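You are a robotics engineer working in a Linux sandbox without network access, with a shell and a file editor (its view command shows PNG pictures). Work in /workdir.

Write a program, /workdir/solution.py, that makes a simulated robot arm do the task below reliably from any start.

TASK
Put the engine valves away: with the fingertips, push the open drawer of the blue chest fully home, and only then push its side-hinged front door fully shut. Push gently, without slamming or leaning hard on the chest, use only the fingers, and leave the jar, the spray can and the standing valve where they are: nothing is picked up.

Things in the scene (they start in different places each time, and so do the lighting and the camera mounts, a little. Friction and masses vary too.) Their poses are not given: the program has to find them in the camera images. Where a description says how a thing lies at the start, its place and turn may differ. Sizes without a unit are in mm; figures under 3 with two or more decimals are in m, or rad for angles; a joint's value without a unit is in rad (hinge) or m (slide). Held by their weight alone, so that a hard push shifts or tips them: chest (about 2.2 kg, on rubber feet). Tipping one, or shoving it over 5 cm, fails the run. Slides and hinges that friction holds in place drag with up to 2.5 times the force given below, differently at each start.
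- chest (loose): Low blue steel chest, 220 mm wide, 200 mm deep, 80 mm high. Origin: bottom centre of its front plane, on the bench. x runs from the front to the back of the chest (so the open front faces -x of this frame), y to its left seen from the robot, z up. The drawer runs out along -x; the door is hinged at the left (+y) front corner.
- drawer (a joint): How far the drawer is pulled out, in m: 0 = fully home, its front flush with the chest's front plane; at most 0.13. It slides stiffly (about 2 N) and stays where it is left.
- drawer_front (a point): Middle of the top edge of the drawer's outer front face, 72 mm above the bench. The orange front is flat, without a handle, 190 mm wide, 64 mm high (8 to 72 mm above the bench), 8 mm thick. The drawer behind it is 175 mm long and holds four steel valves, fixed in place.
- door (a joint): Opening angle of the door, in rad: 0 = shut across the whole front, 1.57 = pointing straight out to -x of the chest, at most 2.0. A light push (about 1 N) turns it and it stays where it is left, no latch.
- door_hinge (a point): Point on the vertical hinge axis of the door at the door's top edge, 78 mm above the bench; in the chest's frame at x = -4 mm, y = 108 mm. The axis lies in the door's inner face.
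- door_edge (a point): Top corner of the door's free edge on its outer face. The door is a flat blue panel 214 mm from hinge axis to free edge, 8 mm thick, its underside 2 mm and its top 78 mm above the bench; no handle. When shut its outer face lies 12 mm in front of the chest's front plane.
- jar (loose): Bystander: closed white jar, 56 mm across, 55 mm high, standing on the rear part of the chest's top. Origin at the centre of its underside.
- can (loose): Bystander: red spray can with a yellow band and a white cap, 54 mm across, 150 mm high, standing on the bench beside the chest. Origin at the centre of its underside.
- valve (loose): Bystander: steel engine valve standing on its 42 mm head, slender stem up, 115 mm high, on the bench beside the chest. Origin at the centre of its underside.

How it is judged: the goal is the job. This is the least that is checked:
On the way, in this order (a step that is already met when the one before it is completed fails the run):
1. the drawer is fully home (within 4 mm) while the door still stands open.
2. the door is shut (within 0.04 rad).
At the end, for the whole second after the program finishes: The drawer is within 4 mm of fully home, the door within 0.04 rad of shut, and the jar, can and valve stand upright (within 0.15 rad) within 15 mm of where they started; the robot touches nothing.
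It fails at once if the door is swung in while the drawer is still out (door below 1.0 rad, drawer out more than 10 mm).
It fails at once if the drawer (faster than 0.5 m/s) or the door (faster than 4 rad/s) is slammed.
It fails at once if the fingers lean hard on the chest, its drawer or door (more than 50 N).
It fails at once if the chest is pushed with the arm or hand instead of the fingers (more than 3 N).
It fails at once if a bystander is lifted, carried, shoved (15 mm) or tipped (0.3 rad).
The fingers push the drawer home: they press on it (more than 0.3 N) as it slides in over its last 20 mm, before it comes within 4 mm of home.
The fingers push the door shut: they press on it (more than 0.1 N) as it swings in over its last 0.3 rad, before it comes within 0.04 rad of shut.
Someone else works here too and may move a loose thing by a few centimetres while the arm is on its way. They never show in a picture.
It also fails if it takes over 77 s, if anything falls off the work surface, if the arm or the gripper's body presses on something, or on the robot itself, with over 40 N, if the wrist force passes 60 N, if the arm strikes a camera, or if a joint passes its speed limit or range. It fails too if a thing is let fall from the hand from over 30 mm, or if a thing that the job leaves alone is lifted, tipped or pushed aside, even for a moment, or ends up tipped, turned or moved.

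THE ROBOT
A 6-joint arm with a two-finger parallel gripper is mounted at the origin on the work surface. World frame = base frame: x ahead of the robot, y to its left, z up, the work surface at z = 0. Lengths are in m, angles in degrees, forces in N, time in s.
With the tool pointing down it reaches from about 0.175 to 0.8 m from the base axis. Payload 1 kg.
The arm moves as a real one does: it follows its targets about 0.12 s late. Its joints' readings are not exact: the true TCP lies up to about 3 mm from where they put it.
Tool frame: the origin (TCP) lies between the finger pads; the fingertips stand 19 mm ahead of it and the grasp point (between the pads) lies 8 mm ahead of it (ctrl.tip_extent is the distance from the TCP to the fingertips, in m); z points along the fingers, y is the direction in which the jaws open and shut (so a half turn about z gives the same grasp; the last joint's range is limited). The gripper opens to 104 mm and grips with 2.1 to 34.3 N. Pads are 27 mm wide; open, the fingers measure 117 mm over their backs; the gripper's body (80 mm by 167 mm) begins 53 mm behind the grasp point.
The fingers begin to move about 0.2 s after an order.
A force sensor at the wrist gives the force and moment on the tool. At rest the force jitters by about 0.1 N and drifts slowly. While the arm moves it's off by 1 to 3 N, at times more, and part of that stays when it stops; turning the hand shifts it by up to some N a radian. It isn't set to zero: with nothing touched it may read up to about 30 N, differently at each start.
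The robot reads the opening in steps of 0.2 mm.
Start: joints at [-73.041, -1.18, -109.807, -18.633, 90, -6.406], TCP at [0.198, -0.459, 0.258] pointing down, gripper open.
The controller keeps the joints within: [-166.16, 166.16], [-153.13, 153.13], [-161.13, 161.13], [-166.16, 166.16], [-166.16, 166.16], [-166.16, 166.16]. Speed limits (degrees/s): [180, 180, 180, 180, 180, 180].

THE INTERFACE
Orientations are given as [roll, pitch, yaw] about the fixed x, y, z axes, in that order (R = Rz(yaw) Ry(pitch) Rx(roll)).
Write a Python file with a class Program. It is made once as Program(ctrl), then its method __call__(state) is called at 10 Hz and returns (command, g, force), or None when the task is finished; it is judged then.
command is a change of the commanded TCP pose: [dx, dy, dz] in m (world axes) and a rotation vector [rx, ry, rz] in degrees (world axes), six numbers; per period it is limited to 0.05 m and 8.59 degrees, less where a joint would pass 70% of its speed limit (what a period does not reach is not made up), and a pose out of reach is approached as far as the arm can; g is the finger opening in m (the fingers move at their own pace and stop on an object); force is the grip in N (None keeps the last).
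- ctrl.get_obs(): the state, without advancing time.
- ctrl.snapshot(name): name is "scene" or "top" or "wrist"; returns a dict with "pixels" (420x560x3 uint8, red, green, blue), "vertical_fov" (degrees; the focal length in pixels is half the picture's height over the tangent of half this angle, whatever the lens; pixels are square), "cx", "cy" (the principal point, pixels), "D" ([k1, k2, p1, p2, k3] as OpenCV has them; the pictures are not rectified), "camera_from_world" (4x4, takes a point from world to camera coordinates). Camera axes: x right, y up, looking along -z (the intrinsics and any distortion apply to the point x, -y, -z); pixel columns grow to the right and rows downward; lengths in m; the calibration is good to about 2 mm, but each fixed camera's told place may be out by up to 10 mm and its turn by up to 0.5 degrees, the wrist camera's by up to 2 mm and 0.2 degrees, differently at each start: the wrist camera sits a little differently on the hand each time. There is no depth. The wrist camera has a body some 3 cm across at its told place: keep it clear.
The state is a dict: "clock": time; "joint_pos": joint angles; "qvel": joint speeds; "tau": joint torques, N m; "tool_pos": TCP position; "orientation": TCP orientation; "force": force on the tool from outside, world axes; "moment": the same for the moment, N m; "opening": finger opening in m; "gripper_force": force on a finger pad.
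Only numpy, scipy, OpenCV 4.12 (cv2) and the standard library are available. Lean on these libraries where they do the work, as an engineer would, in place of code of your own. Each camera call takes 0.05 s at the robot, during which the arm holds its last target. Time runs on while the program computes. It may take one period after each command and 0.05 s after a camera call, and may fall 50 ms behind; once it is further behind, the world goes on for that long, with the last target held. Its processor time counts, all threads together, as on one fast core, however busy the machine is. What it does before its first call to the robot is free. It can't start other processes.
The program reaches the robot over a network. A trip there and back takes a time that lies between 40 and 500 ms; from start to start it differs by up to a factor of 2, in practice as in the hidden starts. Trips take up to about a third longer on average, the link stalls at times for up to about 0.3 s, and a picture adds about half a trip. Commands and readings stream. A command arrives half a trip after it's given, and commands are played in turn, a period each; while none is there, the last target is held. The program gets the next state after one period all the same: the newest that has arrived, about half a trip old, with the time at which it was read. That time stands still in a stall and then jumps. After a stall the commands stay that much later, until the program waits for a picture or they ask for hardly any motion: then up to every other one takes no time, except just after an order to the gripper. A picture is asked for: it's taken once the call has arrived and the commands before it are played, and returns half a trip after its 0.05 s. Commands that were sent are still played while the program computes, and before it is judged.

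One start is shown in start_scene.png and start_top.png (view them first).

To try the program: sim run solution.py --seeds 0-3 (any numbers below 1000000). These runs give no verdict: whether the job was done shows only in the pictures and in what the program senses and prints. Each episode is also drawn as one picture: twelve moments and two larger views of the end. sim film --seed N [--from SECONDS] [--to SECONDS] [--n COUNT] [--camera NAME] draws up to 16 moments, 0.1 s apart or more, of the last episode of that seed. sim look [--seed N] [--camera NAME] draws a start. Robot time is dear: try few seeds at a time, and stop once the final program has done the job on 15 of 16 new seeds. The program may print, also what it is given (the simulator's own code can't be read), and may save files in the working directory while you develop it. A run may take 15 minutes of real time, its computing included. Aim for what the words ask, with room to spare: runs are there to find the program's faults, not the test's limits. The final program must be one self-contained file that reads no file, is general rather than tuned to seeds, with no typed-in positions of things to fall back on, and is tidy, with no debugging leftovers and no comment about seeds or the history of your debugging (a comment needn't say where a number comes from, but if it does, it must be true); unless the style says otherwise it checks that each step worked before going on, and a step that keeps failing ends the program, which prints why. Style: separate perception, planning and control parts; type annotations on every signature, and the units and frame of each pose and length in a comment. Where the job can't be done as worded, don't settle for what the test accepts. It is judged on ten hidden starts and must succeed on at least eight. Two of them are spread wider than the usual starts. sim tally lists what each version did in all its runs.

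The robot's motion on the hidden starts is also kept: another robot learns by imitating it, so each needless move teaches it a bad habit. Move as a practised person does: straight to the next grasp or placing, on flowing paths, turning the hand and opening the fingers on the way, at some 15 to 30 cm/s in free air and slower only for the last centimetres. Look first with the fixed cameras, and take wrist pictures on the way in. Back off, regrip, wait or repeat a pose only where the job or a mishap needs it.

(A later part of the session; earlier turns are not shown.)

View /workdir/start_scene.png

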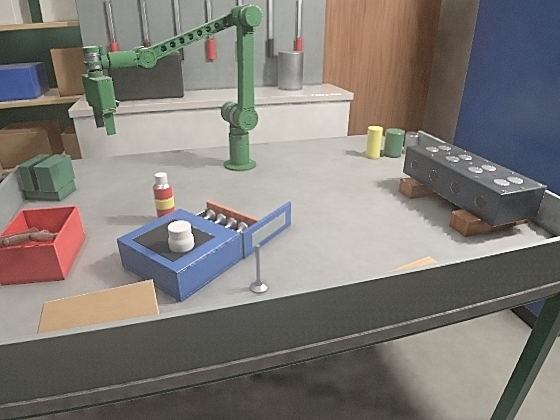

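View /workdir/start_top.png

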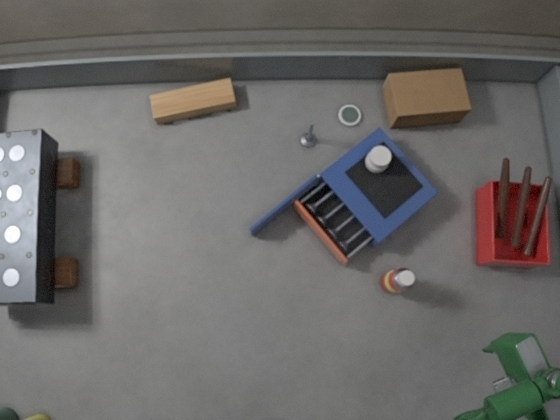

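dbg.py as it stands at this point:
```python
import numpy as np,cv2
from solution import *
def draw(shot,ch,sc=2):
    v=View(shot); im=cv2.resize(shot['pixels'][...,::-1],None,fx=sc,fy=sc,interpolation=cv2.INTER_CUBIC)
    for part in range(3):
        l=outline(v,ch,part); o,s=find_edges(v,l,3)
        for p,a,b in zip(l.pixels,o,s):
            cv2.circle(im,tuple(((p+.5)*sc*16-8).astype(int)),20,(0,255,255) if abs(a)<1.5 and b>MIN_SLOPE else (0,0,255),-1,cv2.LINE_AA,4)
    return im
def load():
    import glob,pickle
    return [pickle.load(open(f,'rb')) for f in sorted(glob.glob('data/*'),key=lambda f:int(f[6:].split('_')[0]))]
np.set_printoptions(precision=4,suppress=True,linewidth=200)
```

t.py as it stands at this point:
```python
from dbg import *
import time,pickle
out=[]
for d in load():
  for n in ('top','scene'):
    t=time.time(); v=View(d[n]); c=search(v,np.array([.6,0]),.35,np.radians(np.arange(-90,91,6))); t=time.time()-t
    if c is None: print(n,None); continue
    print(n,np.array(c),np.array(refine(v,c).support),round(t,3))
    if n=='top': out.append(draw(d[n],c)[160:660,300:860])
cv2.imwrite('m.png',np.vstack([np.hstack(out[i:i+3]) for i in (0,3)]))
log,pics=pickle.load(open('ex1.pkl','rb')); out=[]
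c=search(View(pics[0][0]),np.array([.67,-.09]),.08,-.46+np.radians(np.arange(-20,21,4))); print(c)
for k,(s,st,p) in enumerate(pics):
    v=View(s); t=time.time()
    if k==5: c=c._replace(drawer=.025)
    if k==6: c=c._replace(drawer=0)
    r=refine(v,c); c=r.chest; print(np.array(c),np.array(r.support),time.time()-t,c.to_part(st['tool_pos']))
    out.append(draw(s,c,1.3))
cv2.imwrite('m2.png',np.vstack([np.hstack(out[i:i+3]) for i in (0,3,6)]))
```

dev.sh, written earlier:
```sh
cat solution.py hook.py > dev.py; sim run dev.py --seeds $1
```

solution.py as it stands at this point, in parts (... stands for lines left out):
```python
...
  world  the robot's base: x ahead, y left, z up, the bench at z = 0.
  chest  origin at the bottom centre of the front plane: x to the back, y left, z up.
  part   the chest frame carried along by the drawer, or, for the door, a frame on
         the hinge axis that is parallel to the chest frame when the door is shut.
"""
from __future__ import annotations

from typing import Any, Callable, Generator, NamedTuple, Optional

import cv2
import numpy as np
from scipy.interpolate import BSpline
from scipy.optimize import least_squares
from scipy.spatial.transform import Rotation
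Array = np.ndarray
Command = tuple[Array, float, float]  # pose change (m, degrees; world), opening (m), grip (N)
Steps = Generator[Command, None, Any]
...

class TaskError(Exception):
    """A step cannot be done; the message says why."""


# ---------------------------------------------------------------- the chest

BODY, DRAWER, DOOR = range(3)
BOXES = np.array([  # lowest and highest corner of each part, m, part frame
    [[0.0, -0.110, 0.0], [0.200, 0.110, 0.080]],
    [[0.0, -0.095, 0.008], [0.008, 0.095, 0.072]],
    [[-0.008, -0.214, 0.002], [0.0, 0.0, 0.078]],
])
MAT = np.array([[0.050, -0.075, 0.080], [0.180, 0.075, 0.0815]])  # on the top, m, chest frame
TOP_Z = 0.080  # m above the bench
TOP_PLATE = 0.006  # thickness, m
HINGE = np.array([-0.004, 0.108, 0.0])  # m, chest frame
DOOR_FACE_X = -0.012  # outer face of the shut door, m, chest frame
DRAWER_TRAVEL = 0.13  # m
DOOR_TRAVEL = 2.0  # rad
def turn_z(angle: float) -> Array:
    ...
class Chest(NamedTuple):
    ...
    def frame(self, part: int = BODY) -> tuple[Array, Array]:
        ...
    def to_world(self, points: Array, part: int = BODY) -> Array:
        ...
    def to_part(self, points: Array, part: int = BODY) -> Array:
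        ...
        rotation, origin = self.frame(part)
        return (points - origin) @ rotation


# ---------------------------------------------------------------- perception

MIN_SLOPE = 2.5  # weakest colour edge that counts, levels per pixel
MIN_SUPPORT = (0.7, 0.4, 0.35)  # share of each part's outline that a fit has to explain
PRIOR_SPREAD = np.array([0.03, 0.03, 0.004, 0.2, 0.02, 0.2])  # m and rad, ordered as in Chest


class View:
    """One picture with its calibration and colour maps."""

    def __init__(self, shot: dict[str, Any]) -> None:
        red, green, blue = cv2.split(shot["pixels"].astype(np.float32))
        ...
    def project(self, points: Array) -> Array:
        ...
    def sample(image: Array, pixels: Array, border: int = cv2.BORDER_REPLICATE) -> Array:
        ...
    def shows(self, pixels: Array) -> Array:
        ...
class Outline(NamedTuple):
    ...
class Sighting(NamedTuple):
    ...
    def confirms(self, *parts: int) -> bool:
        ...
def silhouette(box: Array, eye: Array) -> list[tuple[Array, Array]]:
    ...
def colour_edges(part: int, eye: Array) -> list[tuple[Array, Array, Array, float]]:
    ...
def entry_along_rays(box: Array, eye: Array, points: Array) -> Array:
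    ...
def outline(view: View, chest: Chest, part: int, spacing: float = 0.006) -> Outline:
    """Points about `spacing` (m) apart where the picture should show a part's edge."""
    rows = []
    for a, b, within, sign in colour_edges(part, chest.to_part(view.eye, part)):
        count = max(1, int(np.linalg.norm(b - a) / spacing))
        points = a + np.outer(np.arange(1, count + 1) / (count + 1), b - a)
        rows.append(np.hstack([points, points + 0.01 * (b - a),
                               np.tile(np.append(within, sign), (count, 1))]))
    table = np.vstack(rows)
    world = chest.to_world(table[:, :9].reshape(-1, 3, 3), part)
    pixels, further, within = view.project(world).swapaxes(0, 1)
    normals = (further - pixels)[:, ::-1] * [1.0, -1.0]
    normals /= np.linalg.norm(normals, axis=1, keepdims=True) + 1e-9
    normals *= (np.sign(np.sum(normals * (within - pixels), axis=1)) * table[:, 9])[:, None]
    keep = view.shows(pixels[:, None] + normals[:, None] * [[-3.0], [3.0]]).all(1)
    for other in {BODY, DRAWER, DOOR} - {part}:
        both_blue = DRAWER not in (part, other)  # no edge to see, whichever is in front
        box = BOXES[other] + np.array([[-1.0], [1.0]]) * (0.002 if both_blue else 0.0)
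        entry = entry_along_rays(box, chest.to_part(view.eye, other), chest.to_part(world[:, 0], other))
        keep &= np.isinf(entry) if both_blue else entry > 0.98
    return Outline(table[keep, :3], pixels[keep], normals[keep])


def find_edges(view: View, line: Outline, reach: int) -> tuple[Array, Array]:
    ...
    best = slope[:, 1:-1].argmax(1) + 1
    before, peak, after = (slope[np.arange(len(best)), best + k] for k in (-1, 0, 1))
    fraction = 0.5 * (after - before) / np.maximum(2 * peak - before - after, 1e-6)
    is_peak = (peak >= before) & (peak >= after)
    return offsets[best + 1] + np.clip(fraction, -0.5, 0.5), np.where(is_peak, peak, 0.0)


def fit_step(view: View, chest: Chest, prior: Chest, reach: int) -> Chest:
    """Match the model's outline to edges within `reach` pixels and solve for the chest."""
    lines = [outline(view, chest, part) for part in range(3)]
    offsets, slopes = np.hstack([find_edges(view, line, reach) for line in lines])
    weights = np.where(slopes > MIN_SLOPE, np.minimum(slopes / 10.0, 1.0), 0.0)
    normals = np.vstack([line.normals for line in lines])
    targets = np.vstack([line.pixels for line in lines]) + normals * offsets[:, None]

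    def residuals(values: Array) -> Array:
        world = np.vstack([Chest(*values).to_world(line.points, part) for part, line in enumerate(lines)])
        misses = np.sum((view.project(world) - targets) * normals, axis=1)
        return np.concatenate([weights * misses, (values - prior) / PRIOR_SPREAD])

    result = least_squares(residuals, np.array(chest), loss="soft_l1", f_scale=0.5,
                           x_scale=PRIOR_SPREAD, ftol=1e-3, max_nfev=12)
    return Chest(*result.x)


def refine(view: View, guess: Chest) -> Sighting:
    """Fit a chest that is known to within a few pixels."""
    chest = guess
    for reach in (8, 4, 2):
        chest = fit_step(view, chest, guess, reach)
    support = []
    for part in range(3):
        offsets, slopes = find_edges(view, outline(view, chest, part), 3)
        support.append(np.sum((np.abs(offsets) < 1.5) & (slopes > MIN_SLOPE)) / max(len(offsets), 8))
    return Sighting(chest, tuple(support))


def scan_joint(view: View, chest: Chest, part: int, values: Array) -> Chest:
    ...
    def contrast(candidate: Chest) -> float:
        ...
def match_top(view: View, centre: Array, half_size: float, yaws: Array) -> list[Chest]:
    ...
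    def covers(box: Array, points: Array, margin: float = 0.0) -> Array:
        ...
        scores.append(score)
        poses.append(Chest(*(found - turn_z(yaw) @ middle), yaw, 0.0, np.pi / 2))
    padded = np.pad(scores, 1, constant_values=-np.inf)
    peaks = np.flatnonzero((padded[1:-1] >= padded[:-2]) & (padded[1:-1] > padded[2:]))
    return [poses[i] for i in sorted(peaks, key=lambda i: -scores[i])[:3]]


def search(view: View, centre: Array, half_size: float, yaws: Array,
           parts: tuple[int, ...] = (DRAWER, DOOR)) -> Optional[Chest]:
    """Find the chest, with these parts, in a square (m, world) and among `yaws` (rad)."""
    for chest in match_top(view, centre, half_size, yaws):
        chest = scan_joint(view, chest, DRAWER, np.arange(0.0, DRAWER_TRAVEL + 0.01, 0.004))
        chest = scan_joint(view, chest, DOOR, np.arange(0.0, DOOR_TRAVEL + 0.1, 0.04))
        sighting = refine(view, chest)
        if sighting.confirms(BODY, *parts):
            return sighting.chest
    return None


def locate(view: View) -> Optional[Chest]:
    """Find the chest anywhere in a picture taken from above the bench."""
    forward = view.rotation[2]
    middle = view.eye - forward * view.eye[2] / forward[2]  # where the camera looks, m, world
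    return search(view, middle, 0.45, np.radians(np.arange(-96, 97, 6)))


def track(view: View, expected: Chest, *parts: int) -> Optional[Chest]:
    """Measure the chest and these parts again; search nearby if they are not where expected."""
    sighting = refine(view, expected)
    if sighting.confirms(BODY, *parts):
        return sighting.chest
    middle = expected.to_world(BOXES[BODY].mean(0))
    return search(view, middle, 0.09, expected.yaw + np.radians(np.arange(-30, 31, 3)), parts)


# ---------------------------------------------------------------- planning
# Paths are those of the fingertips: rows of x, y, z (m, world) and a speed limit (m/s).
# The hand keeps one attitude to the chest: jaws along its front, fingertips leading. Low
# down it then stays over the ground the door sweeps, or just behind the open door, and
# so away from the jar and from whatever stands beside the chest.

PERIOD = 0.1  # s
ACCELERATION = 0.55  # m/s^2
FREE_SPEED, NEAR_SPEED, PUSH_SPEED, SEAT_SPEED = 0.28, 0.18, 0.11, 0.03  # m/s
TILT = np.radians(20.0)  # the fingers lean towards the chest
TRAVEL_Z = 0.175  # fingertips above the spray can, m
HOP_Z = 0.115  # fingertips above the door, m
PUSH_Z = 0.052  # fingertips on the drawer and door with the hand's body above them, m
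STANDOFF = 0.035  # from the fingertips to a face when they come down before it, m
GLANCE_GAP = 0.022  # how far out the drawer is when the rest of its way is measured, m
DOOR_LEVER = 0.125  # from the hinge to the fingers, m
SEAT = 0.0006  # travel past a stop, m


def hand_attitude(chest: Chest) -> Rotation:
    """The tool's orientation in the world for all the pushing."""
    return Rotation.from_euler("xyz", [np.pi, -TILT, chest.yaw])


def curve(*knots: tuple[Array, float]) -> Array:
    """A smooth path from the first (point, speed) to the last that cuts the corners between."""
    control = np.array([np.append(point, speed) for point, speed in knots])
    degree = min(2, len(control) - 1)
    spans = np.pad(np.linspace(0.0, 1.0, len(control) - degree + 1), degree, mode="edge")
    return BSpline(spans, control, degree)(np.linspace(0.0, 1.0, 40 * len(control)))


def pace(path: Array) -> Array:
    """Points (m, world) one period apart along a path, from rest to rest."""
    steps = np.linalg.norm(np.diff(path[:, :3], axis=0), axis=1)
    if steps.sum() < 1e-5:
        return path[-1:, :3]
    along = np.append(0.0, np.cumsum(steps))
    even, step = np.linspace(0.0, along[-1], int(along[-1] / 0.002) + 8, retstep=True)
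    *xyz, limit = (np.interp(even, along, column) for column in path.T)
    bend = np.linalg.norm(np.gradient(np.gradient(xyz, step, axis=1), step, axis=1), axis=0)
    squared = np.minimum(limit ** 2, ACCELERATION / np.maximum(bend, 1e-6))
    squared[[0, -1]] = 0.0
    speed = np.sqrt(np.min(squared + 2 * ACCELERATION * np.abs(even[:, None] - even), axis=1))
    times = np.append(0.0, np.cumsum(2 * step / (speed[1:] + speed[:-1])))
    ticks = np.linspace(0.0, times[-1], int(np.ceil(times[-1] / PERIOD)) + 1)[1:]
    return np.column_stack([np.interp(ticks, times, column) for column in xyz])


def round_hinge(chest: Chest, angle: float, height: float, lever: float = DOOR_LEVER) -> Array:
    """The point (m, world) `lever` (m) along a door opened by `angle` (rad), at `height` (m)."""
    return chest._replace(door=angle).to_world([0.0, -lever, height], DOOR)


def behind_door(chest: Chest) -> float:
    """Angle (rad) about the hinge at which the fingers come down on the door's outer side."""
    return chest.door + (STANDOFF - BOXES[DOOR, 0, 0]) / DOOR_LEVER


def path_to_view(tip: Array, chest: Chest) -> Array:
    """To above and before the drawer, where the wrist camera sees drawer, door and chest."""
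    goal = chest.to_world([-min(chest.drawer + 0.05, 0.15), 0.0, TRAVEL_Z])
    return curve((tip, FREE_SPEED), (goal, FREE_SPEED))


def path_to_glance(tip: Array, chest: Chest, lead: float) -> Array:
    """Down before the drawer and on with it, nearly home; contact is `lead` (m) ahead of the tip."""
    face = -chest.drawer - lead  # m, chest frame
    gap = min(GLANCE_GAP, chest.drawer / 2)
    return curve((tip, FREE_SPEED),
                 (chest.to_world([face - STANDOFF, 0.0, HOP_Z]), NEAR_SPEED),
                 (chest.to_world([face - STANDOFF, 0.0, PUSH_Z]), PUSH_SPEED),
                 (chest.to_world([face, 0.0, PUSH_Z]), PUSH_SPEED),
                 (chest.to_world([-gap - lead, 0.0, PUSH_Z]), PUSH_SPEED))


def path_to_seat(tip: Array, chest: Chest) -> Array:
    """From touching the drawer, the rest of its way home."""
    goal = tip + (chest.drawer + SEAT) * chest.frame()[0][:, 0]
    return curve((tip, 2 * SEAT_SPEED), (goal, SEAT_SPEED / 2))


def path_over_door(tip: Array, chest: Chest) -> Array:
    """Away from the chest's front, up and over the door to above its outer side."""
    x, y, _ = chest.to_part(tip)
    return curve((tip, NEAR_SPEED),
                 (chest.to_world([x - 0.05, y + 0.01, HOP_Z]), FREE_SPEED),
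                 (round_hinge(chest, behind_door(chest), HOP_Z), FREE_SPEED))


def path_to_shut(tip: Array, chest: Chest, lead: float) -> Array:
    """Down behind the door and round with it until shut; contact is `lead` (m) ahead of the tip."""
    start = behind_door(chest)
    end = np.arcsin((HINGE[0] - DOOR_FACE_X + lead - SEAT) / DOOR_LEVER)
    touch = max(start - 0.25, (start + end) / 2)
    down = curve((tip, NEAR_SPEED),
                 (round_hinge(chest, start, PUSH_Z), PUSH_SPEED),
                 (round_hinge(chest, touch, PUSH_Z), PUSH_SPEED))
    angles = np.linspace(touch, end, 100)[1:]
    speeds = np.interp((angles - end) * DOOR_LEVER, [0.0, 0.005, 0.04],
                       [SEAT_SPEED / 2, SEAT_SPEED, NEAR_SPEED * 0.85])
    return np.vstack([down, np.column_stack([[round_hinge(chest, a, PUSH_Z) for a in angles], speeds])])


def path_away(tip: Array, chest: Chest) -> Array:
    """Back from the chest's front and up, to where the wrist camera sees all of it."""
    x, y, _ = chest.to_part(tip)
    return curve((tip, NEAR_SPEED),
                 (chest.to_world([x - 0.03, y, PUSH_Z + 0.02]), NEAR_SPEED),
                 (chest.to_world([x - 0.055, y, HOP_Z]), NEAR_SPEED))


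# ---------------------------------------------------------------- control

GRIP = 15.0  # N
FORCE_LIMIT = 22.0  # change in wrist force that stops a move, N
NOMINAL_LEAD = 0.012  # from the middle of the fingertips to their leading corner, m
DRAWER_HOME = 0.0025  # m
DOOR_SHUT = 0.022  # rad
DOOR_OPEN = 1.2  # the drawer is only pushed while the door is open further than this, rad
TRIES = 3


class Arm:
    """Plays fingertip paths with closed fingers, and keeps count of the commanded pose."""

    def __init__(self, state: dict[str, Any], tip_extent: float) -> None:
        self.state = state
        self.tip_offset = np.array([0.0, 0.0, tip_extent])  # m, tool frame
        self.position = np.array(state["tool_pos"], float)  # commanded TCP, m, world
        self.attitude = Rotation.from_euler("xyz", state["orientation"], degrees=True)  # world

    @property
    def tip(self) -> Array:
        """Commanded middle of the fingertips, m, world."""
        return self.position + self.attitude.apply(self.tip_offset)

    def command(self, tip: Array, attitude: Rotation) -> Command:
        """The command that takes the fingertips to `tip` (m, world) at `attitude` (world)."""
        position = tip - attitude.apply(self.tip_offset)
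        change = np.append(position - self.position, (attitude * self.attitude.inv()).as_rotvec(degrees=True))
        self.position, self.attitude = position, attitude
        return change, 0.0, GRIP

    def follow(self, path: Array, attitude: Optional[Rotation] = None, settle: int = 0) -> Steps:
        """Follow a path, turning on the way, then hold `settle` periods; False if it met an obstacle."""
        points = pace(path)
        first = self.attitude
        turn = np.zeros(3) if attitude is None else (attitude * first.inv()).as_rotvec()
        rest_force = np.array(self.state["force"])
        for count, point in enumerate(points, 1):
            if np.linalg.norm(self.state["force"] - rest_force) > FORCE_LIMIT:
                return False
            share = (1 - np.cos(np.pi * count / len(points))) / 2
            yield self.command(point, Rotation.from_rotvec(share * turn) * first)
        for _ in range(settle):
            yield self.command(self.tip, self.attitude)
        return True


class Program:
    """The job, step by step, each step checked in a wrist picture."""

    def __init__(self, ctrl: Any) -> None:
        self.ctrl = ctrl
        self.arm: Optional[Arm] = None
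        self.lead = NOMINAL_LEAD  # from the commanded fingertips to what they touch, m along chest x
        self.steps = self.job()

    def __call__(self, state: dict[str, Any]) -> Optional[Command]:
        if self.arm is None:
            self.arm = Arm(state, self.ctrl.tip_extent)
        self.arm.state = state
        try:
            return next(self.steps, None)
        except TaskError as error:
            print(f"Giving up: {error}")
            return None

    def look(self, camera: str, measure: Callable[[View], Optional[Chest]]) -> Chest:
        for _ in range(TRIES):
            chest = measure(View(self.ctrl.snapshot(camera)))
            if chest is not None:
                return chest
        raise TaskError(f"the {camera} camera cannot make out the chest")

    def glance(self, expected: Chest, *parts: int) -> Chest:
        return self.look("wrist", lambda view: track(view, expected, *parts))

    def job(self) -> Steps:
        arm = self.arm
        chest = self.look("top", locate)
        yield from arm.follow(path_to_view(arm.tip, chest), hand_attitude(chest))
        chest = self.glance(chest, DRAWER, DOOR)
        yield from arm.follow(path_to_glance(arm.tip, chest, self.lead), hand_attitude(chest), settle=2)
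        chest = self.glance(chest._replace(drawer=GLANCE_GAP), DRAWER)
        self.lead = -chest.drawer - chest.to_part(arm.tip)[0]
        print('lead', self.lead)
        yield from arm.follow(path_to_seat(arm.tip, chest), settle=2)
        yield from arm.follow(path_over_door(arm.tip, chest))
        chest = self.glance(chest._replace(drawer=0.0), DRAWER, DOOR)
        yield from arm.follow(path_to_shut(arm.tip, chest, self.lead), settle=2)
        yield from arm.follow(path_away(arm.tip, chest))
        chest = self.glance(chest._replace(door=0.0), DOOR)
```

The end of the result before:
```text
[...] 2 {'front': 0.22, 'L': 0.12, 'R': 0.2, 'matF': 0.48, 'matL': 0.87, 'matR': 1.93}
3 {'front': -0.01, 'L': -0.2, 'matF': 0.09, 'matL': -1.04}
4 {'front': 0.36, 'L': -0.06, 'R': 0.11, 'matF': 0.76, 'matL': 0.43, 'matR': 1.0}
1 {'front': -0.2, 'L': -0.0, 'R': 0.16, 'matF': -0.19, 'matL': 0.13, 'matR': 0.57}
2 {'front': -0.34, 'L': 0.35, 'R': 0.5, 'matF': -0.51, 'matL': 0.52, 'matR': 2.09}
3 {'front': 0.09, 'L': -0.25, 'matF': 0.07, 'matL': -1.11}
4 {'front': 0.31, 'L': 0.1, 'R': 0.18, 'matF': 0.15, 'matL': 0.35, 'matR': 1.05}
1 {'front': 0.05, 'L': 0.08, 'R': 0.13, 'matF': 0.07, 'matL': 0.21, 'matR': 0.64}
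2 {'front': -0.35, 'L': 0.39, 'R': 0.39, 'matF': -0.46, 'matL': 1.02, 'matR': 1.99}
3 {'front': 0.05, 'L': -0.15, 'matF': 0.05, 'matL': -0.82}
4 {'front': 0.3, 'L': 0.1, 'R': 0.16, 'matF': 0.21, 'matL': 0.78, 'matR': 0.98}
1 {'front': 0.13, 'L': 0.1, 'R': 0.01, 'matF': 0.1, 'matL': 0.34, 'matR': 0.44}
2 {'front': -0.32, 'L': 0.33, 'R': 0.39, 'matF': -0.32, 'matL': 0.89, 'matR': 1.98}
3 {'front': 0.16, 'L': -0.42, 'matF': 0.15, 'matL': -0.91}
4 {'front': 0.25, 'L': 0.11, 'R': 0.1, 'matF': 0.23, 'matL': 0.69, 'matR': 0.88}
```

```bash
cd /workdir; cat > lag.py <<'E'
from dbg import *
import pickle,glob,sys
for f in sys.argv[1:]:
    L=pickle.load(open(f,'rb')); p=L['pics'][2]; v=View(p['shot']); c=Chest(*p['fit']); f0=L['st'][0][0]['force']
    S=[x[0] for x in L['st'] if x[0]['clock']>p['t']+.01]
    R=Rotation.from_euler('xyz',S[0]['orientation'],degrees=True)
    tip=lambda s:c.to_part(s['tool_pos']+Rotation.from_euler('xyz',s['orientation'],degrees=True).apply([0,0,.019]))[0]*1e3
    ct=c.to_part(v.eye-R.apply([.0684,-.0158,-.1281-.019]))[0]*1e3
    F=[((s['force']-f0)@c.frame()[0])[0] for s in S[:20]]
    print('cam tip %.1f  reading %.1f cmd %.1f gap %.1f -> home %.1f'%(ct,tip(S[0]),c.to_part(p['tip'])[0]*1e3,c.drawer*1e3,ct+c.drawer*1e3),[(round(float(tip(s)),1),round(float(a))) for s,a in zip(S[6:15],F[6:15])])
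E
python3 lag.py logs/*
```

```text
cam tip -32.4  reading -32.1 cmd -32.8 gap 20.5 -> home -11.9 [(-16.1, -4), (-13.9, -5), (-12.5, -10), (-12.3, -14), (-12.0, -12), (-11.9, -12), (-12.4, -2), (-15.1, 0), (-22.3, 1)]
cam tip -31.8  reading -31.7 cmd -33.2 gap 20.5 -> home -11.3 [(-16.1, -4), (-13.7, -4), (-12.2, -4), (-11.9, -11), (-11.8, -11), (-11.8, -12), (-12.2, -3), (-13.3, 1), (-17.6, -1)]
cam tip -32.4  reading -31.5 cmd -33.0 gap 21.2 -> home -11.2 [(-17.1, -3), (-14.2, -3), (-12.9, -3), (-11.7, -11), (-11.6, -14), (-11.6, -14), (-11.6, -12), (-12.2, -1), (-13.3, 0)]
cam tip -32.0  reading -31.6 cmd -32.5 gap 19.7 -> home -12.4 [(-18.4, -5), (-15.7, -5), (-14.0, -5), (-12.9, -11), (-12.5, -11), (-12.3, -11), (-12.3, -10), (-13.1, 0), (-16.9, 1)]
```

```bash
cd /workdir; python3 - <<'E'
s=open('solution.py').read()
s=s.replace("MAT = np.array([[0.050, -0.075, 0.080], [0.180, 0.075, 0.0815]])  # on the top, m, chest frame","MAT = np.array([[0.050, -0.0755, 0.080], [0.180, 0.0755, 0.082]])  # dark mat on top, m, chest frame")
s=s.replace("from typing import Any, Callable, Generator,","from typing import Any, Generator,")
s=s.replace('''has to explain
''','''has to explain
SURE_SUPPORT = 0.7  # with this much of every part explained, no wider search is needed
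''')
i=s.index('def search(')
s=s[:i]+'''def search(view: View, centre: Array, half_size: float, yaws: Array,
           parts: tuple[int, ...]) -> Optional[Sighting]:
    """Find the chest, with these parts, in a square (m, world) and among `yaws` (rad)."""
    for chest in match_top(view, centre, half_size, yaws):
        chest = scan_joint(view, chest, DRAWER, np.arange(0.0, DRAWER_TRAVEL + 0.01, 0.004))
        chest = scan_joint(view, chest, DOOR, np.arange(0.0, DOOR_TRAVEL + 0.1, 0.04))
        sighting = refine(view, chest)
        if sighting.confirms(BODY, *parts):
            return sighting
    return None


def locate(view: View) -> Optional[Chest]:
    """Find the chest anywhere in a picture taken from above the bench."""
    forward = view.rotation[2]
    middle = view.eye - forward * view.eye[2] / forward[2]  # where the camera looks, m, world
    sighting = search(view, middle, 0.45, np.radians(np.arange(-96, 97, 6)), (DRAWER,))
    return sighting.chest if sighting else None


def track(view: View, expected: Chest, *parts: int) -> Optional[Chest]:
    """Measure the chest and these parts again; search nearby if they are not where expected."""
    wanted = (BODY, *parts)
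    sightings = [refine(view, expected)]
    if min(sightings[0].support[part] for part in wanted) < SURE_SUPPORT:
        middle = expected.to_world(BOXES[BODY].mean(0))
        sightings.append(search(view, middle, 0.09, expected.yaw + np.radians(np.arange(-30, 31, 3)), parts))
    confirmed = [sighting for sighting in sightings if sighting and sighting.confirms(*wanted)]
    if not confirmed:
        return None
    return max(confirmed, key=lambda sighting: sum(sighting.support[part] for part in wanted)).chest


# ---------------------------------------------------------------- planning
# Paths are those of the fingertips: rows of x, y, z (m, world) and a speed limit (m/s).
# The hand keeps its jaws along the chest's front, with the fingertips leading. Low down
# it then stays over the ground that the door sweeps, or just behind the open door, and
# so away from the jar and from whatever stands beside the chest.
# A `lead` is how far ahead of the fingertips' middle they touch, m along the chest's x.

PERIOD = 0.1  # s
ACCELERATION = 0.55  # m/s^2
FREE_SPEED, NEAR_SPEED, PUSH_SPEED = 0.28, 0.19, 0.11  # m/s
SWING_SPEED, SEAT_SPEED = 0.15, 0.03  # m/s
VIEW_POINT = np.array([-0.125, 0.0, 0.185])  # fingertips, higher than the can, m, chest frame
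HOP_Z = 0.115  # fingertips above the door, m
PUSH_Z = 0.050  # fingertips on the drawer or door, with the hand's body above both, m
STANDOFF = 0.035  # from the fingertips to a face when they come down before it, m
DOOR_LEVER = 0.125  # from the hinge to the fingers, m

TILTS = np.radians(np.linspace(20.0, -6.0, 105))  # lean of the fingers to the chest, best first
SHOULDER_Z = 0.208  # m, world
ARM_OFFSET = 0.056  # of the arm's plane from the base axis, m
WRIST_LINK = 0.160  # from joint 4 to joint 5, m
HAND_LENGTH = 0.206  # from joint 5 to the fingertips, m
MIN_FOLD = 0.145  # from the shoulder to joint 4 with the elbow 4 degrees off its limit, m


def hand_attitude(tip: Array, yaw: float) -> Rotation:
    """Tool orientation (world) at `tip` (m, world): leaning to `yaw` (rad) as far as the elbow allows."""
    heading = np.array([np.cos(yaw), np.sin(yaw)])
    wrist = tip[:2] - HAND_LENGTH * np.outer(np.sin(TILTS), heading)
    distance = np.linalg.norm(wrist, axis=1)
    pitch = np.arctan(np.tan(TILTS) * (wrist @ heading) / distance)  # within the arm's plane
    out = np.sqrt(np.maximum(distance ** 2 - ARM_OFFSET ** 2, 0.0)) - WRIST_LINK * np.cos(pitch)
    up = tip[2] + HAND_LENGTH * np.cos(TILTS) - WRIST_LINK * np.sin(pitch) - SHOULDER_Z
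    tilt = TILTS[np.argmax(np.minimum(np.hypot(out, up), MIN_FOLD))]
    return Rotation.from_euler("xyz", [np.pi, -tilt, yaw])


def curve(*knots: tuple[Array, float]) -> Array:
    """A smooth path from the first (point, speed) to the last that cuts the corners between."""
    control = np.array([np.append(point, speed) for point, speed in knots])
    degree = min(2, len(control) - 1)
    spans = np.pad(np.linspace(0.0, 1.0, len(control) - degree + 1), degree, mode="edge")
    return BSpline(spans, control, degree)(np.linspace(0.0, 1.0, 40 * len(control)))


def pace(path: Array) -> Array:
    """Points (m, world) one period apart along a path, from rest to rest."""
    along = np.append(0.0, np.cumsum(np.linalg.norm(np.diff(path[:, :3], axis=0), axis=1)))
    if along[-1] < 1e-5:
        return path[-1:, :3]
    even, step = np.linspace(0.0, along[-1], int(along[-1] / 0.002) + 8, retstep=True)
    *xyz, limit = (np.interp(even, along, column) for column in path.T)
    bend = np.linalg.norm(np.gradient(np.gradient(xyz, step, axis=1), step, axis=1), axis=0)
    squared = np.minimum(limit ** 2, ACCELERATION / np.maximum(bend, 1e-6))
    squared[[0, -1]] = 0.0
    speed = np.sqrt(np.min(squared + 2 * ACCELERATION * np.abs(even[:, None] - even), axis=1))
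    times = np.append(0.0, np.cumsum(2 * step / (speed[1:] + speed[:-1])))
    ticks = np.linspace(0.0, times[-1], int(np.ceil(times[-1] / PERIOD)) + 1)[1:]
    return np.column_stack([np.interp(ticks, times, column) for column in xyz])


def round_hinge(chest: Chest, angle: float, height: float) -> Array:
    """The point (m, world) on the fingers' circle round the hinge at `angle` (rad) and `height` (m)."""
    return chest._replace(door=angle).to_world([0.0, -DOOR_LEVER, height], DOOR)


def behind_door(chest: Chest) -> float:
    """Angle (rad) about the hinge at which the fingers come down on the door's outer side."""
    return chest.door + (STANDOFF - BOXES[DOOR, 0, 0]) / DOOR_LEVER


def path_to_view(tip: Array, chest: Chest) -> Array:
    """To above the drawer's front, where the wrist camera sees drawer, door and chest."""
    return curve((tip, FREE_SPEED), (chest.to_world(VIEW_POINT), FREE_SPEED))


def path_up(tip: Array) -> Array:
    """Straight up, for a wider view."""
    return curve((tip, NEAR_SPEED), (tip + [0.0, 0.0, 0.05], NEAR_SPEED))


def path_to_push(tip: Array, chest: Chest, lead: float, gap: float) -> Array:
    """Down before the drawer and on with it until it is `gap` (m) out."""
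    face = -chest.drawer - lead  # m, chest frame
    return curve((tip, NEAR_SPEED),
                 (chest.to_world([face - STANDOFF, 0.0, HOP_Z]), NEAR_SPEED),
                 (chest.to_world([face - STANDOFF, 0.0, PUSH_Z]), PUSH_SPEED),
                 (chest.to_world([face, 0.0, PUSH_Z]), PUSH_SPEED),
                 (chest.to_world([-gap - lead, 0.0, PUSH_Z]), 0.6 * PUSH_SPEED))


def path_to_seat(tip: Array, chest: Chest, lead: float) -> Array:
    """From before the drawer, the rest of its way home."""
    _, y, z = chest.to_part(tip)
    return curve((tip, 3 * SEAT_SPEED), (chest.to_world([-lead, y, z]), SEAT_SPEED / 2))


def path_over_door(tip: Array, chest: Chest) -> Array:
    """Away from the chest's front, up and over the door to above its outer side."""
    x, y, _ = chest.to_part(tip)
    return curve((tip, NEAR_SPEED),
                 (chest.to_world([x - 0.05, y + 0.01, HOP_Z]), FREE_SPEED),
                 (round_hinge(chest, behind_door(chest), HOP_Z), FREE_SPEED))


def path_to_shut(tip: Array, chest: Chest, lead: float) -> Array:
    """Down behind the door and round with it until it is shut."""
    start = behind_door(chest)
    end = np.arcsin((HINGE[0] - DOOR_FACE_X + lead) / DOOR_LEVER)
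    touch = max(start - 0.25, (start + end) / 2)
    above = round_hinge(chest, start, HOP_Z)
    across = [(above, NEAR_SPEED)] if np.linalg.norm((above - tip)[:2]) > 0.01 else []
    down = curve((tip, NEAR_SPEED), *across,
                 (round_hinge(chest, start, PUSH_Z), PUSH_SPEED),
                 (round_hinge(chest, touch, PUSH_Z), PUSH_SPEED))
    angles = np.linspace(touch, end, 100)[1:]
    speeds = np.interp((angles - end) * DOOR_LEVER, [0.0, 0.005, 0.04],
                       [SEAT_SPEED / 2, SEAT_SPEED, SWING_SPEED])
    return np.vstack([down, np.column_stack([[round_hinge(chest, a, PUSH_Z) for a in angles], speeds])])


def path_away(tip: Array, chest: Chest) -> Array:
    """Back from the door and up, to where the wrist camera sees its whole face."""
    x, y, _ = chest.to_part(tip)
    return curve((tip, NEAR_SPEED),
                 (chest.to_world([x - 0.045, y, PUSH_Z + 0.02]), NEAR_SPEED),
                 (chest.to_world([x - 0.09, y, HOP_Z]), NEAR_SPEED))


# ---------------------------------------------------------------- control

GRIP = 15.0  # N
FORCE_LIMIT = 14.0  # rise in wrist force that stops a push, N
STALE_PERIODS = 6  # commands that may be under way when a force is reported
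NOMINAL_LEAD = 0.0125  # m
LEAD_SPREAD = 0.005  # further off than this, the fingers are not on the drawer, m
GLANCE_GAP = 0.030  # how far out the drawer is when the rest of its way is measured, m
DOOR_SEAT = 0.0005  # travel past the door's stop, m
RETRY_SEAT = 0.0015  # further travel on each new try, m
DRAWER_HOME = 0.002  # m
DOOR_SHUT = 0.022  # rad
DOOR_OPEN = 1.2  # the drawer is only pushed while the door is open further than this, rad
TRIES = 3


class Arm:
    """Plays fingertip paths with closed fingers, and keeps count of the commanded pose."""

    def __init__(self, state: dict[str, Any], tip_extent: float) -> None:
        self.state = state
        self.tip_offset = np.array([0.0, 0.0, tip_extent])  # m, tool frame
        self.adopt(state)

    def adopt(self, state: dict[str, Any]) -> None:
        """Take the pose of the resting arm as the commanded one."""
        self.position = np.array(state["tool_pos"], float)  # TCP, m, world
        self.attitude = Rotation.from_euler("xyz", state["orientation"], degrees=True)  # world

    @property
    def tip(self) -> Array:
        """Commanded middle of the fingertips, m, world."""
        return self.position + self.attitude.apply(self.tip_offset)

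    def command(self, tip: Array, attitude: Rotation) -> Command:
        """The command that takes the fingertips to `tip` (m, world) at `attitude` (world)."""
        position = tip - attitude.apply(self.tip_offset)
        turn = (attitude * self.attitude.inv()).as_rotvec(degrees=True)
        change = np.append(position - self.position, turn)
        self.position, self.attitude = position, attitude
        return change, 0.0, GRIP

    def poses(self, path: Array, yaw: float) -> list[tuple[Array, Rotation]]:
        """Fingertip poses (m, world) along a path, turning to face `yaw` (rad) on the way."""
        points = pace(path)
        off = (self.attitude * hand_attitude(self.tip, yaw).inv()).as_rotvec()
        left = (1 + np.cos(np.linspace(0.0, np.pi, len(points) + 1)[1:])) / 2
        return [(point, Rotation.from_rotvec(share * off) * hand_attitude(point, yaw))
                for point, share in zip(points, left)]

    def move(self, path: Array, yaw: float) -> Steps:
        """Follow a path through free air."""
        for pose in self.poses(path, yaw):
            yield self.command(*pose)

    def push(self, path: Array, yaw: float) -> Steps:
        """Follow a path and let the arm catch up; on too much force, retrace it and return False."""
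        first_force = np.array(self.state["force"])  # N, world
        poses = self.poses(path, yaw)
        for done, pose in enumerate(poses):
            if np.linalg.norm(self.state["force"] - first_force) > FORCE_LIMIT:
                for earlier in poses[:done][::-1][1:STALE_PERIODS + 1]:
                    yield self.command(*earlier)
                return False
            yield self.command(*pose)
        for _ in range(2):
            yield self.command(*poses[-1])
        return True


class Program:
    """The job, step by step, with each step checked in a wrist picture."""

    def __init__(self, ctrl: Any) -> None:
        self.ctrl = ctrl
        self.arm: Optional[Arm] = None
        self.lead = NOMINAL_LEAD  # as the wrist camera sees it, m
        self.steps = self.job()

    def __call__(self, state: dict[str, Any]) -> Optional[Command]:
        if self.arm is None:
            self.arm = Arm(state, self.ctrl.tip_extent)
        self.arm.state = state
        try:
            return next(self.steps, None)
        except TaskError as error:
            print(f"Giving up: {error}.")
            return None

    def job(self) -> Steps:
        """Find the chest, close the drawer, then shut the door."""
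        chest = self.survey()
        chest = yield from self.close_drawer(chest)
        yield from self.shut_door(chest)
        print("The drawer is home and the door is shut.")

    def picture(self, camera: str) -> View:
        """Take a picture, and with it a fresh state of the arm."""
        shot = self.ctrl.snapshot(camera)
        self.arm.state = self.ctrl.get_obs()
        return View(shot)

    def survey(self) -> Chest:
        """The chest as the top camera sees it."""
        for _ in range(TRIES):
            chest = locate(self.picture("top"))
            if chest is not None:
                return chest
        raise TaskError("the top camera does not show the chest with its drawer")

    def inspect(self, expected: Chest, *parts: int) -> Steps:
        """Return the chest and these parts as the wrist camera sees them, from higher up if need be."""
        for attempt in range(TRIES):
            if attempt:
                yield from self.arm.move(path_up(self.arm.tip), expected.yaw)
            chest = track(self.picture("wrist"), expected, *parts)
            if chest is not None:
                return chest
        raise TaskError("the wrist camera cannot make out the chest")

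    def measure_rest(self, expected: Chest) -> Chest:
        """With the fingers on the drawer, see how far it still has to go and where they touch it."""
        chest = track(self.picture("wrist"), expected, DRAWER)
        self.arm.adopt(self.arm.state)
        if chest is None:
            return expected
        lead = -chest.drawer - chest.to_part(self.arm.tip)[0]
        if abs(lead - NOMINAL_LEAD) < LEAD_SPREAD:
            self.lead = lead
        return chest

    def close_drawer(self, chest: Chest) -> Steps:
        """Push the drawer home; return the chest as seen from above the door's outer side."""
        arm = self.arm
        for attempt in range(TRIES):
            yield from arm.move(path_to_view(arm.tip, chest), chest.yaw)
            chest = yield from self.inspect(chest, DRAWER, DOOR)
            if chest.door < DOOR_OPEN:
                raise TaskError(f"the door, at {chest.door:.2f} rad, is in the drawer's way")
            gap = min(GLANCE_GAP, 0.6 * chest.drawer)
            if not (yield from arm.push(path_to_push(arm.tip, chest, self.lead, gap), chest.yaw)):
                continue
            if gap > GLANCE_GAP / 3:
                chest = self.measure_rest(chest._replace(drawer=gap))
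            lead = self.lead - attempt * RETRY_SEAT
            yield from arm.push(path_to_seat(arm.tip, chest, lead), chest.yaw)
            yield from arm.move(path_over_door(arm.tip, chest), chest.yaw)
            chest = yield from self.inspect(chest._replace(drawer=0.0), DRAWER, DOOR)
            if chest.drawer < DRAWER_HOME:
                return chest
        raise TaskError(f"the drawer is not home after {TRIES} pushes")

    def shut_door(self, chest: Chest) -> Steps:
        """Swing the door shut and take the hand away."""
        arm = self.arm
        for attempt in range(TRIES):
            lead = self.lead - DOOR_SEAT - attempt * RETRY_SEAT
            yield from arm.push(path_to_shut(arm.tip, chest, lead), chest.yaw)
            yield from arm.move(path_away(arm.tip, chest), chest.yaw)
            chest = yield from self.inspect(chest._replace(door=0.0), DOOR)
            if chest.door < DOOR_SHUT:
                return
        raise TaskError(f"the door is still {chest.door:.2f} rad open after {TRIES} pushes")
'''
open('solution.py','w').write(s)
E
cat > t.py <<'E'
from dbg import *
import pickle,glob,time,sys
rng=np.random.default_rng(0)
for f in sorted(glob.glob('logs/*'))[int(sys.argv[1]):]:
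  L=pickle.load(open(f,'rb'))
  if len(L['pics'])!=5: continue
  for k,parts in ((1,(1,2)),(2,(1,)),(3,(1,2)),(4,(2,))):
    p=L['pics'][k]; v=View(p['shot']); c=np.array(refine(v,Chest(*p['fit'])).chest); E=[]; t=time.time()
    for i in range(8):
        a=rng.uniform(-1,1,6)*[.05,.05,.005,.2,.02,.2]*(1 if i%2 else .2); r=track(v,Chest(*(c+a)),*parts)
        e=np.full(6,np.nan) if r is None else np.abs(r-c)
        if 1 not in parts: e[4]=0
        if 2 not in parts: e[5]=0
        E.append(e)
    print(k,np.isnan(E).any(1).sum(),np.nanmax(E,0),round((time.time()-t)/8,2))
E
OMP_NUM_THREADS=1 python3 t.py 0
cat > ik.py <<'E'
from dbg import *
import itertools
A=np.array([[0,0,1],[0,1,0],[0,-1,0],[0,1,0],[0,0,1],[0,-1,0.]]); V=np.array([[0,0,.208],[0,0,.3523],[0,0,.3626],[0,.0556,.1604],[0,-.1868,0],[0,0,0]]); E=np.array([[0,-1,0],[0,0,-1],[1,0,0.]])
def fk(q):
    R=np.eye(3); p=np.zeros(3)
    for a,v,x in zip(A,V,q): R=R@cv2.Rodrigues(a*x)[0]; p=p+R@v
    return p,R@E
q0=np.radians([-73.041,-1.18,-109.807,-18.633,90,-6.406]); p,R=fk(q0); print(p)
for x,y,yaw,d,th in [(.58,0,-.3,.08,1.7),(.5,0,0,.11,1.55),(.45,0,0,.13,1.55),(.45,.15,-.3,.12,2),(.45,-.15,.3,.12,1.5),(.45,-.2,-.9,.12,2),(.5,.2,-.9,.12,2),(.5,.2,.5,.12,2),(.72,-.2,-.5,.06,1.5),(.42,0,0,.11,1.55)]:
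    c=Chest(x,y,0,yaw,d,th); arm=Arm(dict(tool_pos=p,orientation=Rotation.from_matrix(R).as_euler('xyz',degrees=True)),.019); Q=[q0]; err=0; tl=[]; cm=0
    for f in (lambda t:path_to_view(t,c),lambda t:path_to_push(t,c,.0125,.03),lambda t:path_to_seat(t,c,.0125),lambda t:path_over_door(t,c),lambda t:path_to_shut(t,c,.0125),lambda t:path_away(t,c)):
        for cmd in arm.move(f(arm.tip),yaw):
            def res(q):
                a,b=fk(q); return np.r_[a-arm.position,.2*cv2.Rodrigues(b@arm.attitude.as_matrix().T)[0].ravel()]
            r=least_squares(res,Q[-1],method='lm',x_scale=1.0); Q.append(r.x); err=max(err,np.abs(r.fun).max()); cm=max(cm,np.linalg.norm(cmd[0][3:]))
            tl.append(-arm.attitude.as_euler('xyz',degrees=True)[1])
    Q=np.degrees(Q); print((x,y,yaw,d,th),len(Q),'min',Q.min(0).round(),'max',Q.max(0).round(),'speed',(np.abs(np.diff(Q,axis=0)).max(0)*10).round(),'tilt',round(min(tl[25:])),'rot',round(cm,1),round(err,4))
E
python3 ik.py
```

```text
1 0 [0.     0.     0.     0.0001 0.     0.0001] 0.07
2 0 [0.     0.     0.     0.0001 0.     0.    ] 0.09
3 0 [0.0001 0.     0.0002 0.0004 0.0079 0.0012] 0.1
4 7 [0.0006 0.0009 0.0016 0.0005 0.     0.0048] 0.11
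1 0 [0.     0.     0.     0.0001 0.     0.0002] 0.08
2 0 [0. 0. 0. 0. 0. 0.] 0.09
3 2 [0.0004 0.0002 0.0007 0.0011 0.0003 0.0011] 0.08
4 2 [0.     0.0001 0.     0.0011 0.     0.0009] 0.08
1 0 [0.     0.     0.     0.0001 0.     0.0001] 0.07
2 0 [0.0001 0.0003 0.0003 0.0001 0.0001 0.    ] 0.07
3 1 [0.     0.     0.0001 0.0001 0.     0.0002] 0.1
4 0 [0.001  0.0001 0.0011 0.0013 0.     0.0051] 0.09
1 0 [0.     0.     0.     0.0001 0.     0.0002] 0.1
2 0 [0. 0. 0. 0. 0. 0.] 0.14
3 4 [0.0021 0.0124 0.0007 0.0005 0.0001 0.0014] 0.17
4 3 [0.     0.     0.     0.0004 0.     0.0009] 0.15
[ 0.1981 -0.459   0.2576]
(0.58, 0, -0.3, 0.08, 1.7) 107 min [ -73.  -24. -141.  -90.   78.   -6.] max [  19.   31. -110.  -19.   92.   34.] speed [43. 36. 30. 43. 10. 29.] tilt 20 rot 3.2 0.0
(0.5, 0, 0, 0.11, 1.55) 105 min [ -73.  -34. -157. -101.   84.  -18.] max [  16.   24. -110.  -19.   97.   15.] speed [49. 60. 35. 97. 13. 37.] tilt 11 rot 4.7 0.0
(0.45, 0, 0, 0.13, 1.55) 107 min [ -73.  -46. -157. -101.   84.  -22.] max [  19.   20. -110.  -19.   98.   18.] speed [ 54.  83.  37. 107.  16.  43.] tilt -5 rot 4.7 0.0
(0.45, 0.15, -0.3, 0.12, 2) 117 min [ -73.  -53. -155.  -88.   73.   -6.] max [  42.   26. -110.  -19.   92.   57.] speed [66. 49. 37. 54. 17. 41.] tilt 20 rot 2.9 0.0
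(0.45, -0.15, 0.3, 0.12, 1.5) 100 min [ -73.  -34. -157.  -82.   90.  -71.] max [ -22.   18. -110.  -19.  109.   -6.] speed [38. 75. 35. 99. 57. 55.] tilt 0 rot 7.9 0.0
(0.45, -0.2, -0.9, 0.12, 2) 108 min [ -73.  -25. -157.  -94.   75.   -6.] max [  -1.   25. -110.  -19.   91.   49.] speed [49. 52. 36. 58. 16. 37.] tilt 19 rot 2.0 0.0
(0.5, 0.2, -0.9, 0.12, 2) 122 min [ -73.  -39. -144.  -61.   70.   -6.] max [ 42.  44. -78. -19.  90.  93.] speed [58. 38. 57. 36. 14. 50.] tilt 17 rot 1.2 0.0
(0.5, 0.2, 0.5, 0.12, 2) 116 min [ -73.  -40. -156.  -98.   86.  -26.] max [  40.   27. -110.  -19.  100.   11.] speed [49. 54. 33. 59. 13. 36.] tilt 20 rot 5.4 0.0
(0.72, -0.2, -0.5, 0.06, 1.5) 100 min [ -73.   -5. -121.  -74.   82.   -6.] max [ -4.  47. -88. -19.  91.  24.] speed [33. 29. 30. 27.  8. 22.] tilt 20 rot 2.8 0.0
(0.42, 0, 0, 0.11, 1.55) 104 min [ -73.  -55. -157. -101.   85.  -25.] max [  20.   18. -110.  -19.   99.   19.] speed [ 63.  96.  40. 137.  13.  45.] tilt -6 rot 5.0 0.0
```

```bash
cd /workdir; python3 - <<'E'
s=open('solution.py').read()
def rep(a,b):
    global s
    assert s.count(a)==1,a
    s=s.replace(a,b)
rep('''def fit_step(view: View, chest: Chest, prior: Chest, reach: int) -> Chest:
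    """Match the model's outline to edges within `reach` pixels and solve for the chest."""
    lines = [outline(view, chest, part) for part in range(3)]''','''def fit_step(view: View, chest: Chest, prior: Chest, reach: int, parts: tuple[int, ...]) -> Chest:
    """Match the outlines of these parts to edges within `reach` pixels and solve for the chest."""
    lines = [outline(view, chest, part) for part in parts]''')
rep("for part, line in enumerate(lines)])","for part, line in zip(parts, lines)])")
rep("fit_step(view, chest, guess, reach)","fit_step(view, chest, guess, reach, PARTS)")
rep("    for part in range(3):\n","    for part in PARTS:\n")
rep("BODY, DRAWER, DOOR = range(3)","PARTS = BODY, DRAWER, DOOR = 0, 1, 2")
rep("for other in {BODY, DRAWER, DOOR} - {part}","for other in set(PARTS) - {part}")
rep('''    for chest in match_top(view, centre, half_size, yaws):
''','''    for rough in match_top(view, centre, half_size, yaws):
        chest = rough
        for reach in (14, 6):
            chest = fit_step(view, chest, rough, reach, (BODY,))
''')
rep("np.arange(0.0, DRAWER_TRAVEL + 0.01, 0.004)","np.arange(0.0, DRAWER_TRAVEL + 0.01, 0.003)")
rep("np.arange(0.0, DOOR_TRAVEL + 0.1, 0.04)","np.arange(0.0, DOOR_TRAVEL + 0.1, 0.03)")
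open('solution.py','w').write(s)
E
sed -i 's/r=track(v,Chest(\*(c+a)),\*parts)/g=c+a; g[4:]=np.abs(g[4:]); r=track(v,Chest(*g),*parts)/' t.py
mkdir old; mv logs/* old; sh dev.sh 4-9;  OMP_NUM_THREADS=1 python3 t.py 0
```

```text
seed 4: ran (14.13 s, 0.23 s of it while the program computed)
  peaks (forces smoothed over 0.04 s; joint_speed as a share of its limit): {'wrist_N': 18.51, 'joint_speed': 0.26}
  printed:
    top 0.0
       fit [ 0.5538 -0.0065 -0.0148 -0.3348  0.0618  1.7298] [1.   1.   0.56]
    wrist 2.81
       fit [ 0.5684 -0.0046 -0.0141 -0.3363  0.0688  1.7112] [0.43 0.88 0.97]
       fit [ 0.5617 -0.0073 -0.0022 -0.3356  0.0659  1.7118] [1.   0.8  0.97]
    wrist 5.22
       fit [ 0.5607 -0.0068 -0.0014 -0.3323  0.0277  1.7328] [1.   1.   0.56]
    wrist 8.05
       fit [ 0.56   -0.0078 -0.0022 -0.3344 -0.0009  1.7147] [0.97 1.   1.  ]
    wrist 12.22
       fit [ 0.5615 -0.0075 -0.0016 -0.3292 -0.0009  0.0074] [1. 0. 1.]
    The drawer is home and the door is shut.
    logs/1799214840_7827.pkl
seed 5: ran (14.32 s, 0.23 s of it while the program computed)
  peaks (forces smoothed over 0.04 s; joint_speed as a share of its limit): {'wrist_N': 10.59, 'joint_speed': 0.31}
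  printed:
    top 0.0
       fit [ 0.5318  0.1356 -0.0207 -0.4557  0.0933  1.5342] [0.99 0.98 0.71]
    wrist 3.29
       fit [ 0.5348  0.136  -0.0163 -0.4618  0.0939  1.5208] [0.17 0.63 0.8 ]
       fit [ 0.5303  0.1315 -0.0011 -0.4593  0.0932  1.525 ] [1.   0.58 0.76]
    wrist 5.87
       fit [ 0.5294  0.1324 -0.0003 -0.4581  0.0258  1.5414] [1.   1.   0.53]
    wrist 8.44
       fit [ 0.5281  0.1319 -0.001  -0.4605 -0.001   1.5205] [0.94 0.88 1.  ]
    wrist 12.41
       fit [ 0.53    0.1314 -0.0005 -0.454  -0.001   0.0085] [1.   0.   0.98]
    The drawer is home and the door is shut.
    logs/1799214840_7826.pkl
seed 6: ran (14.56 s, 0.12 s of it while the program computed)
  peaks (forces smoothed over 0.04 s; joint_speed as a share of its limit): {'wrist_N': 12.0, 'joint_speed': 0.25}
  printed:
    top 0.0
       fit [ 0.5998 -0.0377 -0.003  -0.2048  0.1004  1.6752] [0.97 1.   0.64]
    wrist 2.72
       fit [ 0.6029 -0.0361  0.0005 -0.2137  0.1027  1.6537] [1.   0.85 0.86]
    wrist 5.58
       fit [ 0.6023 -0.0358  0.0012 -0.2127  0.029   1.6684] [1.   0.97 0.56]
    wrist 8.39
       fit [ 0.6002 -0.0356  0.0029 -0.2161 -0.0017  1.6506] [1. 1. 1.]
    wrist 12.5
       fit [ 0.6031 -0.0364  0.001  -0.2096 -0.0017  0.0121] [1. 0. 1.]
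    The drawer is home and the door is shut.
    logs/1799214841_7830.pkl
seed 7: ran (14.93 s, 0.23 s of it while the program computed)
  peaks (forces smoothed over 0.04 s; joint_speed as a share of its limit): {'wrist_N': 9.15, 'joint_speed': 0.29}
  printed:
    top 0.0
       fit [ 0.5151  0.0001 -0.0052 -0.369   0.0872  1.8548] [1.   1.   0.61]
    wrist 2.83
       fit [ 0.5178  0.0015 -0.0008 -0.3796  0.0906  1.8472] [1.   0.52 0.97]
       fit [ 0.5178  0.0015 -0.0008 -0.3796  0.0906  1.8471] [1.   0.52 0.97]
    wrist 5.65
       fit [ 0.5169  0.0021  0.0002 -0.3784  0.0278  1.859 ] [1.   1.   0.57]
    wrist 8.52
       fit [ 0.5154  0.0017  0.0004 -0.3804 -0.001   1.8479] [1. 1. 1.]
    wrist 12.88
       fit [ 0.5177  0.0012 -0.0002 -0.3727 -0.001   0.0093] [1. 0. 1.]
    The drawer is home and the door is shut.
    logs/1799214840_7833.pkl
seed 8: ran (14.65 s, 0.3 s of it while the program computed)
  peaks (forces smoothed over 0.04 s; joint_speed as a share of its limit): {'wrist_N': 12.22, 'joint_speed': 0.26}
  printed:
    top 0.0
       fit [ 0.5554  0.0092 -0.003  -0.2352  0.0864  1.7404] [0.98 1.   0.58]
    wrist 2.8
       fit [ 0.5549  0.0147 -0.0005 -0.2396  0.0895  1.7241] [1.   0.52 0.94]
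       fit [ 0.5548  0.0147 -0.0005 -0.2395  0.0895  1.7243] [1.   0.52 0.94]
    wrist 5.72
       fit [ 0.5539  0.0152  0.0002 -0.2375  0.0287  1.7409] [1.   1.   0.56]
    wrist 8.49
       fit [ 0.5529  0.0137 -0.0015 -0.239  -0.0008  1.7288] [0.81 1.   0.94]
    wrist 12.69
       fit [ 0.5545  0.0142  0.0001 -0.2321 -0.0008  0.0081] [1. 0. 1.]
    The drawer is home and the door is shut.
    logs/1799214859_8852.pkl
seed 9: ran (14.39 s, 0.19 s of it while the program computed)
  peaks (forces smoothed over 0.04 s; joint_speed as a share of its limit): {'wrist_N': 13.77, 'joint_speed': 0.26}
  printed:
    top 0.0
       fit [ 0.6517 -0.0009 -0.0078  0.0667  0.0684  1.768 ] [0.96 0.76 0.85]
    wrist 2.88
       fit [ 0.6416 -0.0053 -0.0001  0.0707  0.0665  1.7593] [1.   0.4  0.74]
       fit [ 0.6416 -0.0053 -0.0001  0.0707  0.0734  1.7596] [1.   0.46 0.74]
    wrist 5.39
       fit [ 0.6397 -0.005   0.0007  0.0699  0.0279  1.7645] [0.99 1.   0.5 ]
    wrist 8.2
       fit [ 0.6394 -0.0064 -0.0001  0.0692 -0.0007  1.7615] [0.95 1.   1.  ]
    wrist 12.4
       fit [ 0.6407 -0.0055  0.0007  0.0723 -0.0007  0.0068] [1.  0.  0.9]
    The drawer is home and the door is shut.
    logs/1799214858_8855.pkl
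seed 4 drawn, picture: /workdir/pics/film_25_4.png
seed 5 drawn, picture: /workdir/pics/film_25_5.png
seed 6 drawn, picture: /workdir/pics/film_25_6.png
seed 7 drawn, picture: /workdir/pics/film_25_7.png
seed 8 drawn, picture: /workdir/pics/film_25_8.png
seed 9 drawn, picture: /workdir/pics/film_25_9.png
6 run
1 0 [0.     0.     0.     0.0001 0.0001 0.0001] 0.15
2 0 [0. 0. 0. 0. 0. 0.] 0.13
3 0 [0.0001 0.0001 0.0002 0.0002 0.0002 0.0005] 0.08
4 0 [0.0001 0.0003 0.0001 0.0046 0.     0.0021] 0.09
1 0 [0.     0.     0.     0.     0.     0.0001] 0.09
2 0 [0. 0. 0. 0. 0. 0.] 0.12
3 2 [0.0003 0.0001 0.0004 0.002  0.0003 0.0015] 0.12
4 1 [0.0006 0.0006 0.001  0.004  0.     0.001 ] 0.08
1 0 [0.     0.     0.     0.0001 0.0001 0.0001] 0.13
2 0 [0. 0. 0. 0. 0. 0.] 0.1
3 2 [0.     0.0001 0.0001 0.0001 0.     0.0004] 0.12
4 2 [0.0001 0.0001 0.     0.0033 0.     0.0014] 0.09
1 0 [0.     0.     0.     0.0001 0.     0.0001] 0.07
2 0 [0.     0.     0.     0.0003 0.     0.    ] 0.1
3 0 [0.     0.     0.0001 0.0001 0.     0.0002] 0.1
4 2 [0.     0.0001 0.     0.0031 0.     0.0007] 0.1
1 0 [0.     0.     0.     0.0002 0.     0.0004] 0.12
2 0 [0.0003 0.0008 0.001  0.0002 0.0003 0.    ] 0.08
3 4 [0.     0.     0.     0.0002 0.     0.0004] 0.1
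4 2 [0.0002 0.0001 0.0001 0.0031 0.     0.0038] 0.09
1 0 [0.     0.     0.     0.0002 0.0001 0.0008] 0.13
2 0 [0. 0. 0. 0. 0. 0.] 0.09
3 2 [0.     0.     0.0001 0.0001 0.     0.0001] 0.1
4 3 [0.0003 0.0003 0.0001 0.0046 0.     0.0032] 0.09
```

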